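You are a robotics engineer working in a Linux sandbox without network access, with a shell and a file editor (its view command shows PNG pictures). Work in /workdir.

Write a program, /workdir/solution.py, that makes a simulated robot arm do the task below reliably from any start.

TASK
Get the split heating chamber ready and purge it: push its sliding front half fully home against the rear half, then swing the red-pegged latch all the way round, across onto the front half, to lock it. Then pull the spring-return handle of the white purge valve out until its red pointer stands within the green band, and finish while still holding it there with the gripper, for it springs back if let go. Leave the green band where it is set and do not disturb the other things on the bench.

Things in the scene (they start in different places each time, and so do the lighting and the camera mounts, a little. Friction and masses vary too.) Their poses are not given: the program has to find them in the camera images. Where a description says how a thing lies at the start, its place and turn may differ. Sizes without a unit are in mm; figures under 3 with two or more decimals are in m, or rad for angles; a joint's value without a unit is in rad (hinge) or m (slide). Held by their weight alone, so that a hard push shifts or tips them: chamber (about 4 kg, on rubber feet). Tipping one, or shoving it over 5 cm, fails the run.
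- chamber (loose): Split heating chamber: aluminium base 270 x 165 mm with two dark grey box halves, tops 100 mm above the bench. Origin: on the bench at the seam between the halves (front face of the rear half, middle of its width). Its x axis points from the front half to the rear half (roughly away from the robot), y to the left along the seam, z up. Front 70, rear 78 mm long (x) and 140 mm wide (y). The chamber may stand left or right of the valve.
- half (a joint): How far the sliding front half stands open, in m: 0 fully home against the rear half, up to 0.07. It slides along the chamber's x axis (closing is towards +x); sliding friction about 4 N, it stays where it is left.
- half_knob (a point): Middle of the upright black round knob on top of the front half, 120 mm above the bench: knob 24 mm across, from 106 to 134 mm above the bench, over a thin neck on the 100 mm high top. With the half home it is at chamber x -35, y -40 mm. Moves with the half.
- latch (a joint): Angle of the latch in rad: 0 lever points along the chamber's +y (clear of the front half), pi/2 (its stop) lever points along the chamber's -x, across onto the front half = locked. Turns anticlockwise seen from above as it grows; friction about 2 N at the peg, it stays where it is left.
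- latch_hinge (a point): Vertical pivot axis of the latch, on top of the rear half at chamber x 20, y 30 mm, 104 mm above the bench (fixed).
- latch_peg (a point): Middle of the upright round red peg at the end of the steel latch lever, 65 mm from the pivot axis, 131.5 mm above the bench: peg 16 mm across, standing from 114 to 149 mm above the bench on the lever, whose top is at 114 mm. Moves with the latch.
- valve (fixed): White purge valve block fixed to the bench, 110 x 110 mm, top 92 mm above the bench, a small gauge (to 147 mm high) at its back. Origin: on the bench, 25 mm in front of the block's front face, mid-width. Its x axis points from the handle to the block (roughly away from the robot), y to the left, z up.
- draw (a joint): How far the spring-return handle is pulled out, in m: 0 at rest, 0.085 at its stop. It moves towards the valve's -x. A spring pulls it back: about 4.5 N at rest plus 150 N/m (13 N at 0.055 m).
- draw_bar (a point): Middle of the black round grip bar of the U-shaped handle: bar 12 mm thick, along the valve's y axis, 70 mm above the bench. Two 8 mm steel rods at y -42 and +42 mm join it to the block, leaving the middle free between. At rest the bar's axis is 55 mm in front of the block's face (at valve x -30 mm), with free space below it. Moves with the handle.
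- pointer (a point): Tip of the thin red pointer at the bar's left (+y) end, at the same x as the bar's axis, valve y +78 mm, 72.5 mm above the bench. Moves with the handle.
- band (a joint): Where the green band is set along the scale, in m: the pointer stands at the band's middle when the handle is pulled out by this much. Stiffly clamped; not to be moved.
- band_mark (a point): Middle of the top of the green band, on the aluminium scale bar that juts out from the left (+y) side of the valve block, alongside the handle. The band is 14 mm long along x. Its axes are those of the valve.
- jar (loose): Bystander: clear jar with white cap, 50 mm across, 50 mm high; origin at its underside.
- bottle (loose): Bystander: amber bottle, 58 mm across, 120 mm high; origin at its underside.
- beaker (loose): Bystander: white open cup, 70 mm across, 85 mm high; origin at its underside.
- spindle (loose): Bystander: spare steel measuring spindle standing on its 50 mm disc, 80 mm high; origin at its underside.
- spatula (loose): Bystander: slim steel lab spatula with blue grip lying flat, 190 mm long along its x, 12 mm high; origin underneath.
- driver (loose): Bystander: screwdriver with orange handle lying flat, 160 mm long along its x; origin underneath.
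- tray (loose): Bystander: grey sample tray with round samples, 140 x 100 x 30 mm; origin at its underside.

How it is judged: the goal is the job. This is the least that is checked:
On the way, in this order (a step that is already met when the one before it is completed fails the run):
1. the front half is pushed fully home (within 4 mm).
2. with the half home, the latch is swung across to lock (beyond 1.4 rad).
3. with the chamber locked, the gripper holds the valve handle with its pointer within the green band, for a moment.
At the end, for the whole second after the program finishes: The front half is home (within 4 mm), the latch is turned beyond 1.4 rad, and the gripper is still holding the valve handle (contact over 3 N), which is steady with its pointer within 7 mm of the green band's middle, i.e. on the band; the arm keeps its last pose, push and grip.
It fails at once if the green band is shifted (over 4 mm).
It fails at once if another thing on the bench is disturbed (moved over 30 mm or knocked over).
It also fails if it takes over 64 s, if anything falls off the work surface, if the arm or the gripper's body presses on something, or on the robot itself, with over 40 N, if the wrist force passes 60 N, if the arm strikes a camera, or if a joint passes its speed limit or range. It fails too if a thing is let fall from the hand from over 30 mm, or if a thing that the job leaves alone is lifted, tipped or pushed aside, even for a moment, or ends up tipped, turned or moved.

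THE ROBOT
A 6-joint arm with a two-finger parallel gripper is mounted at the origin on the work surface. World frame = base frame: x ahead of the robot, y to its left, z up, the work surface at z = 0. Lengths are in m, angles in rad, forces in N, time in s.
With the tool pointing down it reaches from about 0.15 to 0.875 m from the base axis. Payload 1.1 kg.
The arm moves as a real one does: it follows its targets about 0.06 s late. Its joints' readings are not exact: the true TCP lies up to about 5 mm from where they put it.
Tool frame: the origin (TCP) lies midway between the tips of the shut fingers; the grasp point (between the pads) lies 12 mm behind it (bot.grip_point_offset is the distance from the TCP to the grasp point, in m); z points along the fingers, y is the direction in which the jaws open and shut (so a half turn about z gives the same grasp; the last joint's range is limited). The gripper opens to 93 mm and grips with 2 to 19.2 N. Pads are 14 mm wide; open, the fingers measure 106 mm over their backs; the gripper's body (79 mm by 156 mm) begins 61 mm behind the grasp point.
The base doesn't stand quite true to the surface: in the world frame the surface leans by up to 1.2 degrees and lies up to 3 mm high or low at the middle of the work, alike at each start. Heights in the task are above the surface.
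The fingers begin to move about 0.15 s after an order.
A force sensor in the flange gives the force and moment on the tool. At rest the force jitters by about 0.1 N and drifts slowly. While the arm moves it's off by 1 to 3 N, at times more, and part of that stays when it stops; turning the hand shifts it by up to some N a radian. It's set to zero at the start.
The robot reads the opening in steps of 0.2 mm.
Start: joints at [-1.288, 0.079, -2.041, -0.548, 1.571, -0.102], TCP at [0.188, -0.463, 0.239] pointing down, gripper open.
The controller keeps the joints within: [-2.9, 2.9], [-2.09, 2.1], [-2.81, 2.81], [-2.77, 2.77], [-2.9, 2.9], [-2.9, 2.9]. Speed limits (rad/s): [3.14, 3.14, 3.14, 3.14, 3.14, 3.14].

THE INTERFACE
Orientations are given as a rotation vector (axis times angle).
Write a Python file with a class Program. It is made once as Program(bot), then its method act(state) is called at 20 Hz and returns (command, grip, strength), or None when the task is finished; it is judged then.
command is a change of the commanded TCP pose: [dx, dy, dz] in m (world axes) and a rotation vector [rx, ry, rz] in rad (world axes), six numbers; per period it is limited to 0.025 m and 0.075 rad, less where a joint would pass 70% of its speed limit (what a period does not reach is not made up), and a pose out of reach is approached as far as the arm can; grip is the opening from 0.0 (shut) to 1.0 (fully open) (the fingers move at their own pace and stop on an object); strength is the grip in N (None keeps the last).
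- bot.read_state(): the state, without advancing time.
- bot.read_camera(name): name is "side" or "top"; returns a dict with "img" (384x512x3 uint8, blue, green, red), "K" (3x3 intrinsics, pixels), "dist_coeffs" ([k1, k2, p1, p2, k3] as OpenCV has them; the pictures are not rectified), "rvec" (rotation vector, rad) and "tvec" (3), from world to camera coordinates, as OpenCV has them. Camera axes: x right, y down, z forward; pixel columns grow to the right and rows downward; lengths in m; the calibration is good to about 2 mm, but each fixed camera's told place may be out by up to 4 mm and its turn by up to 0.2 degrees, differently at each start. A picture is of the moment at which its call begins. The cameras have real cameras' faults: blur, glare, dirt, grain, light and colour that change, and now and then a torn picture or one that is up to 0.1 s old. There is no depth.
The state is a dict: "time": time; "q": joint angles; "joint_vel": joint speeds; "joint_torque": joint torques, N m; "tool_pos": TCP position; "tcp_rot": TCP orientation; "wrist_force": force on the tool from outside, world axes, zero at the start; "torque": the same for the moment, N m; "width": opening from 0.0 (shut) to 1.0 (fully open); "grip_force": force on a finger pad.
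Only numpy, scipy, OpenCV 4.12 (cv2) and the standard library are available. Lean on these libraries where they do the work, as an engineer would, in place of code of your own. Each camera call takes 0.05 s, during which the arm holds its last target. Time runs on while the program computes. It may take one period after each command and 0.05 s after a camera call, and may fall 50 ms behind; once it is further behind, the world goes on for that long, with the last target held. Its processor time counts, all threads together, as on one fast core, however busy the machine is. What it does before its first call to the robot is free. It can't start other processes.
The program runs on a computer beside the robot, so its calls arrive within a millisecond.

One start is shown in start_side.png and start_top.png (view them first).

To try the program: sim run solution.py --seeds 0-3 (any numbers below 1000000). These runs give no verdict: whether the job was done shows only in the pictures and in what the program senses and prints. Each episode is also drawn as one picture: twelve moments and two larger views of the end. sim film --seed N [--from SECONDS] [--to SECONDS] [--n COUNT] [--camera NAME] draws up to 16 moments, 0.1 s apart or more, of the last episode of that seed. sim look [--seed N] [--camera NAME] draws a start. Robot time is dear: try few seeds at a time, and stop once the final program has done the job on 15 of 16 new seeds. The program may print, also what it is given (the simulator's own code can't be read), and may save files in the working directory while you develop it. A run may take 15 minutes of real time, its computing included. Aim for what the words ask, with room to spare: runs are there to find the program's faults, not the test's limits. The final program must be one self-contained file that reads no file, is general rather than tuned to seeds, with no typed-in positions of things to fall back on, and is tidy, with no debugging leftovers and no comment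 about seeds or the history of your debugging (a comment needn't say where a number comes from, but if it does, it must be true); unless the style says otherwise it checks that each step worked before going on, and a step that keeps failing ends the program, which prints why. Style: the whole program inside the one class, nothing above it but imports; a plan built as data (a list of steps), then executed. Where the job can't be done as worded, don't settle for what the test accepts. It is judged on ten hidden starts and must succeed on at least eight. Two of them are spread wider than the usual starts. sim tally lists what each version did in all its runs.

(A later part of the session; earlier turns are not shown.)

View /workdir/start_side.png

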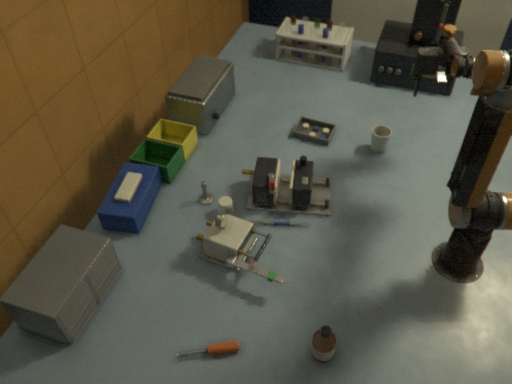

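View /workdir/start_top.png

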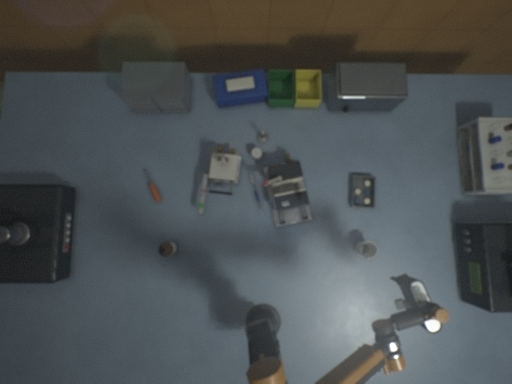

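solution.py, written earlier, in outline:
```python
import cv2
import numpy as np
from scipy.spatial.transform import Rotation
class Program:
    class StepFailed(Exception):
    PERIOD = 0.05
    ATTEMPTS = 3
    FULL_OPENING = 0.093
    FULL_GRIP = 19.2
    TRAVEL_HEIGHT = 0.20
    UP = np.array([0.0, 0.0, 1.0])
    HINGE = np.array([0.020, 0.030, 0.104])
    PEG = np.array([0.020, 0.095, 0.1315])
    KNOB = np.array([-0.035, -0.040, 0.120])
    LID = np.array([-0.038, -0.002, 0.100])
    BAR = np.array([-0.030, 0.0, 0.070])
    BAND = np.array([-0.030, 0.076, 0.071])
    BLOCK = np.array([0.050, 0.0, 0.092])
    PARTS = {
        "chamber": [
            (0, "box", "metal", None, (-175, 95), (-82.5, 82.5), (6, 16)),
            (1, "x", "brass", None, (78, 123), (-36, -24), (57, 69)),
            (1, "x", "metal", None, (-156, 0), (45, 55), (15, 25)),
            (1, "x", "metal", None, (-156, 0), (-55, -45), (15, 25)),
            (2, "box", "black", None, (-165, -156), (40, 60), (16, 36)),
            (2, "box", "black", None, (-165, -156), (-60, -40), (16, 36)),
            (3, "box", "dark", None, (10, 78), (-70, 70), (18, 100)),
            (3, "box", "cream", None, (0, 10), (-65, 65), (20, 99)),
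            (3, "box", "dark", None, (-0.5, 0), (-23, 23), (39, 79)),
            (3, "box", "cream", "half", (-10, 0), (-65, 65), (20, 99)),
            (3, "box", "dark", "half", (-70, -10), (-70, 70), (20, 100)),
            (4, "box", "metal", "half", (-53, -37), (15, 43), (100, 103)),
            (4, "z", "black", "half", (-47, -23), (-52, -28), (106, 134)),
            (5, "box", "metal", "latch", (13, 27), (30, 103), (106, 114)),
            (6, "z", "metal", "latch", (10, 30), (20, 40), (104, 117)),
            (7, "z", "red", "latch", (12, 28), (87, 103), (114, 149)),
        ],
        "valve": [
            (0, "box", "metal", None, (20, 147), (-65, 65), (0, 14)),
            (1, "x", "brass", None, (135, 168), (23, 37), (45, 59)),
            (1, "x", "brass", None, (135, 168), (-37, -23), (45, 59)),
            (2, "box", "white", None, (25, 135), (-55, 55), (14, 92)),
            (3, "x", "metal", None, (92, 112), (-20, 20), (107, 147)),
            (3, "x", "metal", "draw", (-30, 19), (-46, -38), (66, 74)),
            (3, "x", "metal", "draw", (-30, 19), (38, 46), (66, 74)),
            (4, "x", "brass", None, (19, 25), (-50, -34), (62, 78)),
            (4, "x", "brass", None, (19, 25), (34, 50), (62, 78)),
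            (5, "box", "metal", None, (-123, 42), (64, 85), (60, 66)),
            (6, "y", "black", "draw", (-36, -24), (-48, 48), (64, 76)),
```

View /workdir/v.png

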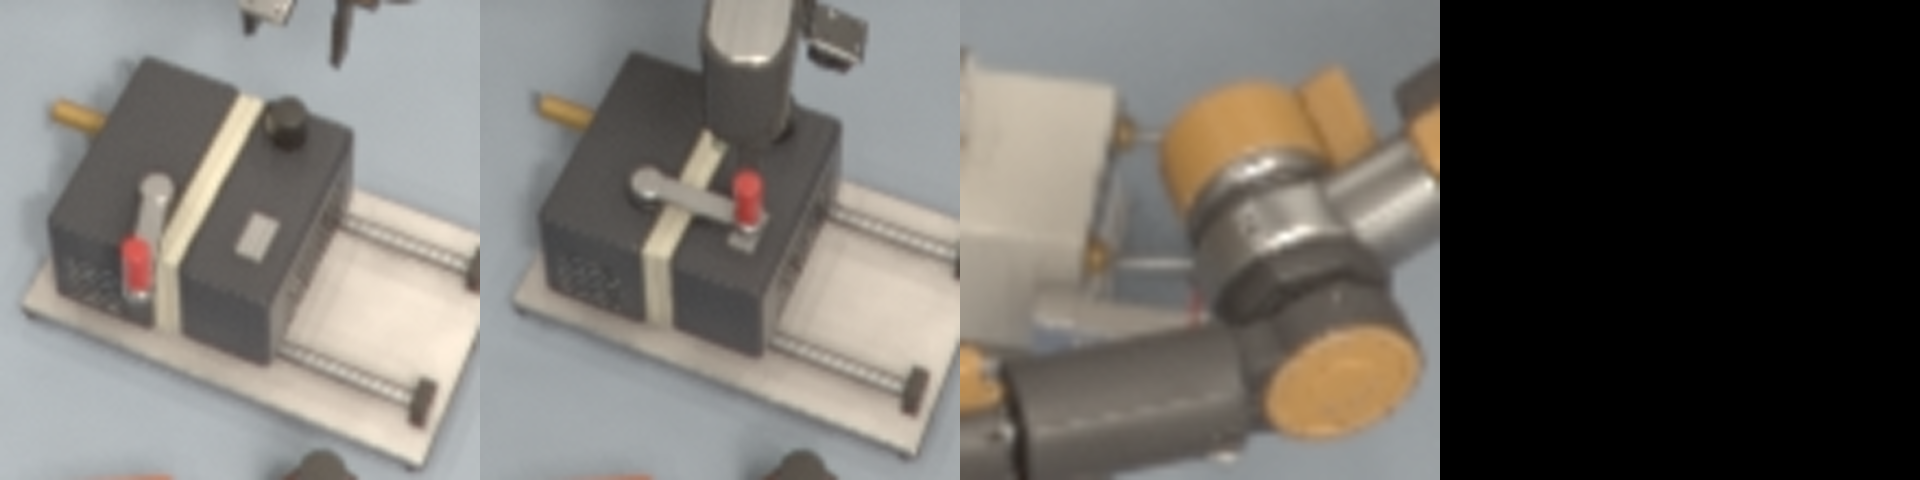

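```bash
cd /workdir; cat > an.py <<'E'
import pickle,numpy as np,cv2
from scipy.spatial.transform import Rotation as R
from solution import Program
log,shots,poses,sp=pickle.load(open('data/r0.pkl','rb'))
S=[st for st,r,z,n in log if n.endswith('tare') or 'survey' in n or (n.endswith('move/glide') and st['grip_force']<1)]
A=np.vstack([np.c_[R.from_rotvec(s['tcp_rot']).as_matrix()[:2,:2],np.eye(2)] for s in S]); b=np.concatenate([s['wrist_force'][:2] for s in S])
x=np.linalg.lstsq(A,b,rcond=None)[0]; print(x,(A@x-b).std())
for s,e in list(zip(S,(b-A@x).reshape(-1,2)))[::8]: print('%.1f %.2f'%(s['time'],s['q'][0]-s['q'][5]),s['wrist_force'].round(1),e.round(1))
class B:
    def __init__(s,i): s.i=i-1
    def read_camera(s,n): s.i+=1; return shots[s.i][2]
p=Program(B(0)); list(p.survey()); p.inspect('chamber','half'); v=p.photograph('side')
print([round(float(p.likeness(v,'chamber',{**p.side_poses['chamber'],'latch':a})),2) for a in np.arange(0,1.7,.1)])
print(p.refine([v],'chamber',{**p.side_poses['chamber'],'latch':1.5},['half','latch']),p.side_poses)
E
python3 an.py
```

```text
[-5.7051846  -3.65664729 -1.41874202 -6.61040108] 0.5380849895091911
0.0 -1.19 [0. 0. 0.] [ 0.2 -0.1]
1.8 -1.15 [-0.7  0.7 -0.8] [-0.3  0.6]
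2.2 -1.01 [-2.2 -0.3 -0.6] [-0.8 -0.4]
2.6 -0.79 [-2.8 -0.8  0.6] [ 0.1 -0.8]
3.0 -0.54 [-3.8  0.1  1. ] [0.6 0.7]
3.4 -0.31 [-5.9 -2.8 -0.2] [-0.1 -1.4]
3.8 -0.16 [-6.2 -2.5  0.3] [ 0.3 -0.4]
4.4 -0.11 [-7.1 -2.3  0. ] [-0.5  0. ]
4.8 -0.12 [-7.6 -3.5 -0.2] [-0.9 -1.2]
6.9 -0.12 [-7.2 -1.9 -0.5] [-0.5  0.4]
7.5 -0.12 [-6.4 -2.5 -0.2] [ 0.2 -0.2]
7.9 -0.11 [-6.4 -2.2  0.9] [0.3 0.1]
8.5 -0.11 [-7.  -2.4  0.4] [-0.3 -0. ]
11.0 -0.23 [-5.9 -1.4 -0.3] [0.3 0.4]
11.4 -0.66 [-4.1 -0.6 -0. ] [-0.4 -0.3]
11.8 -1.21 [-0.2 -0.6 -0.1] [-0.2 -0.6]
12.2 -1.61 [ 2.4 -1.1 -0.7] [-0.1 -0. ]
12.8 -1.69 [ 3.  -1.4  0.1] [ 0.1 -0. ]
13.2 -1.69 [ 2.6 -1.1  0.3] [-0.3  0.2]
18.7 -1.67 [ 3.  -3.1 -0.4] [ 0.2 -1.8]
19.1 -1.45 [1.7 0.3 0.2] [0.2 0.9]
19.9 -1.43 [ 1.3  0.1 -0. ] [-0.2  0.5]
20.3 -1.43 [ 1.5 -0.1  1. ] [0.1 0.4]
20.7 -1.43 [ 2.1 -0.3 -0.7] [0.6 0.2]
21.3 -1.43 [1.6 0.1 0.2] [0.2 0.5]
30.0 0.02 [-7.2 -2.1 -0.9] [0. 1.]
30.4 -0.45 [-4.2 -0.7 -0.5] [0.8 0.2]
30.8 -0.96 [-2.2  1.2  0.6] [-0.5  1. ]
31.4 -1.19 [-0.2 -0.   0.2] [-0.  -0.1]
31.8 -1.19 [0.1 0.6 0.4] [0.3 0.6]
32.2 -1.19 [-0.2  0.3  0.3] [-0.   0.3]
32.8 -1.19 [-0.5 -0.3  0.5] [-0.4 -0.4]
35.2 -1.19 [ 0.1 -0.2  0.8] [ 0.2 -0.2]
35.6 -1.19 [0.7 0.1 0.2] [0.9 0. ]
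36.0 -1.19 [0.1 0.4 0.4] [0.2 0.3]
[0.19, 0.19, 0.2, 0.2, 0.21, 0.22, 0.21, 0.19, 0.18, 0.17, 0.18, 0.18, 0.17, 0.16, 0.16, 0.2, 0.26]
[{'latch': np.float64(1.5902561968032591), 'yaw': np.float64(-0.10021265992266612), 'half': np.float64(-0.0011087322212080925), 'x': np.float64(0.4976766472462471), 'y': np.float64(0.2837161859939309), 'z': 0.0}] {'chamber': {'latch': np.float64(0.2653884398707535), 'yaw': np.float64(-0.1182684587985723), 'half': np.float64(-0.002099360335185981), 'x': np.float64(0.5011610039127693), 'y': np.float64(0.2901837791807834), 'z': 0.0}, 'valve': {'latch': 0.15, 'yaw': np.float64(0.1213378101379366), 'band': np.float64(0.026867825161998784), 'x': np.float64(0.5229921587157936), 'y': np.float64(-0.06902142633663391), 'z': 0.0}}
```

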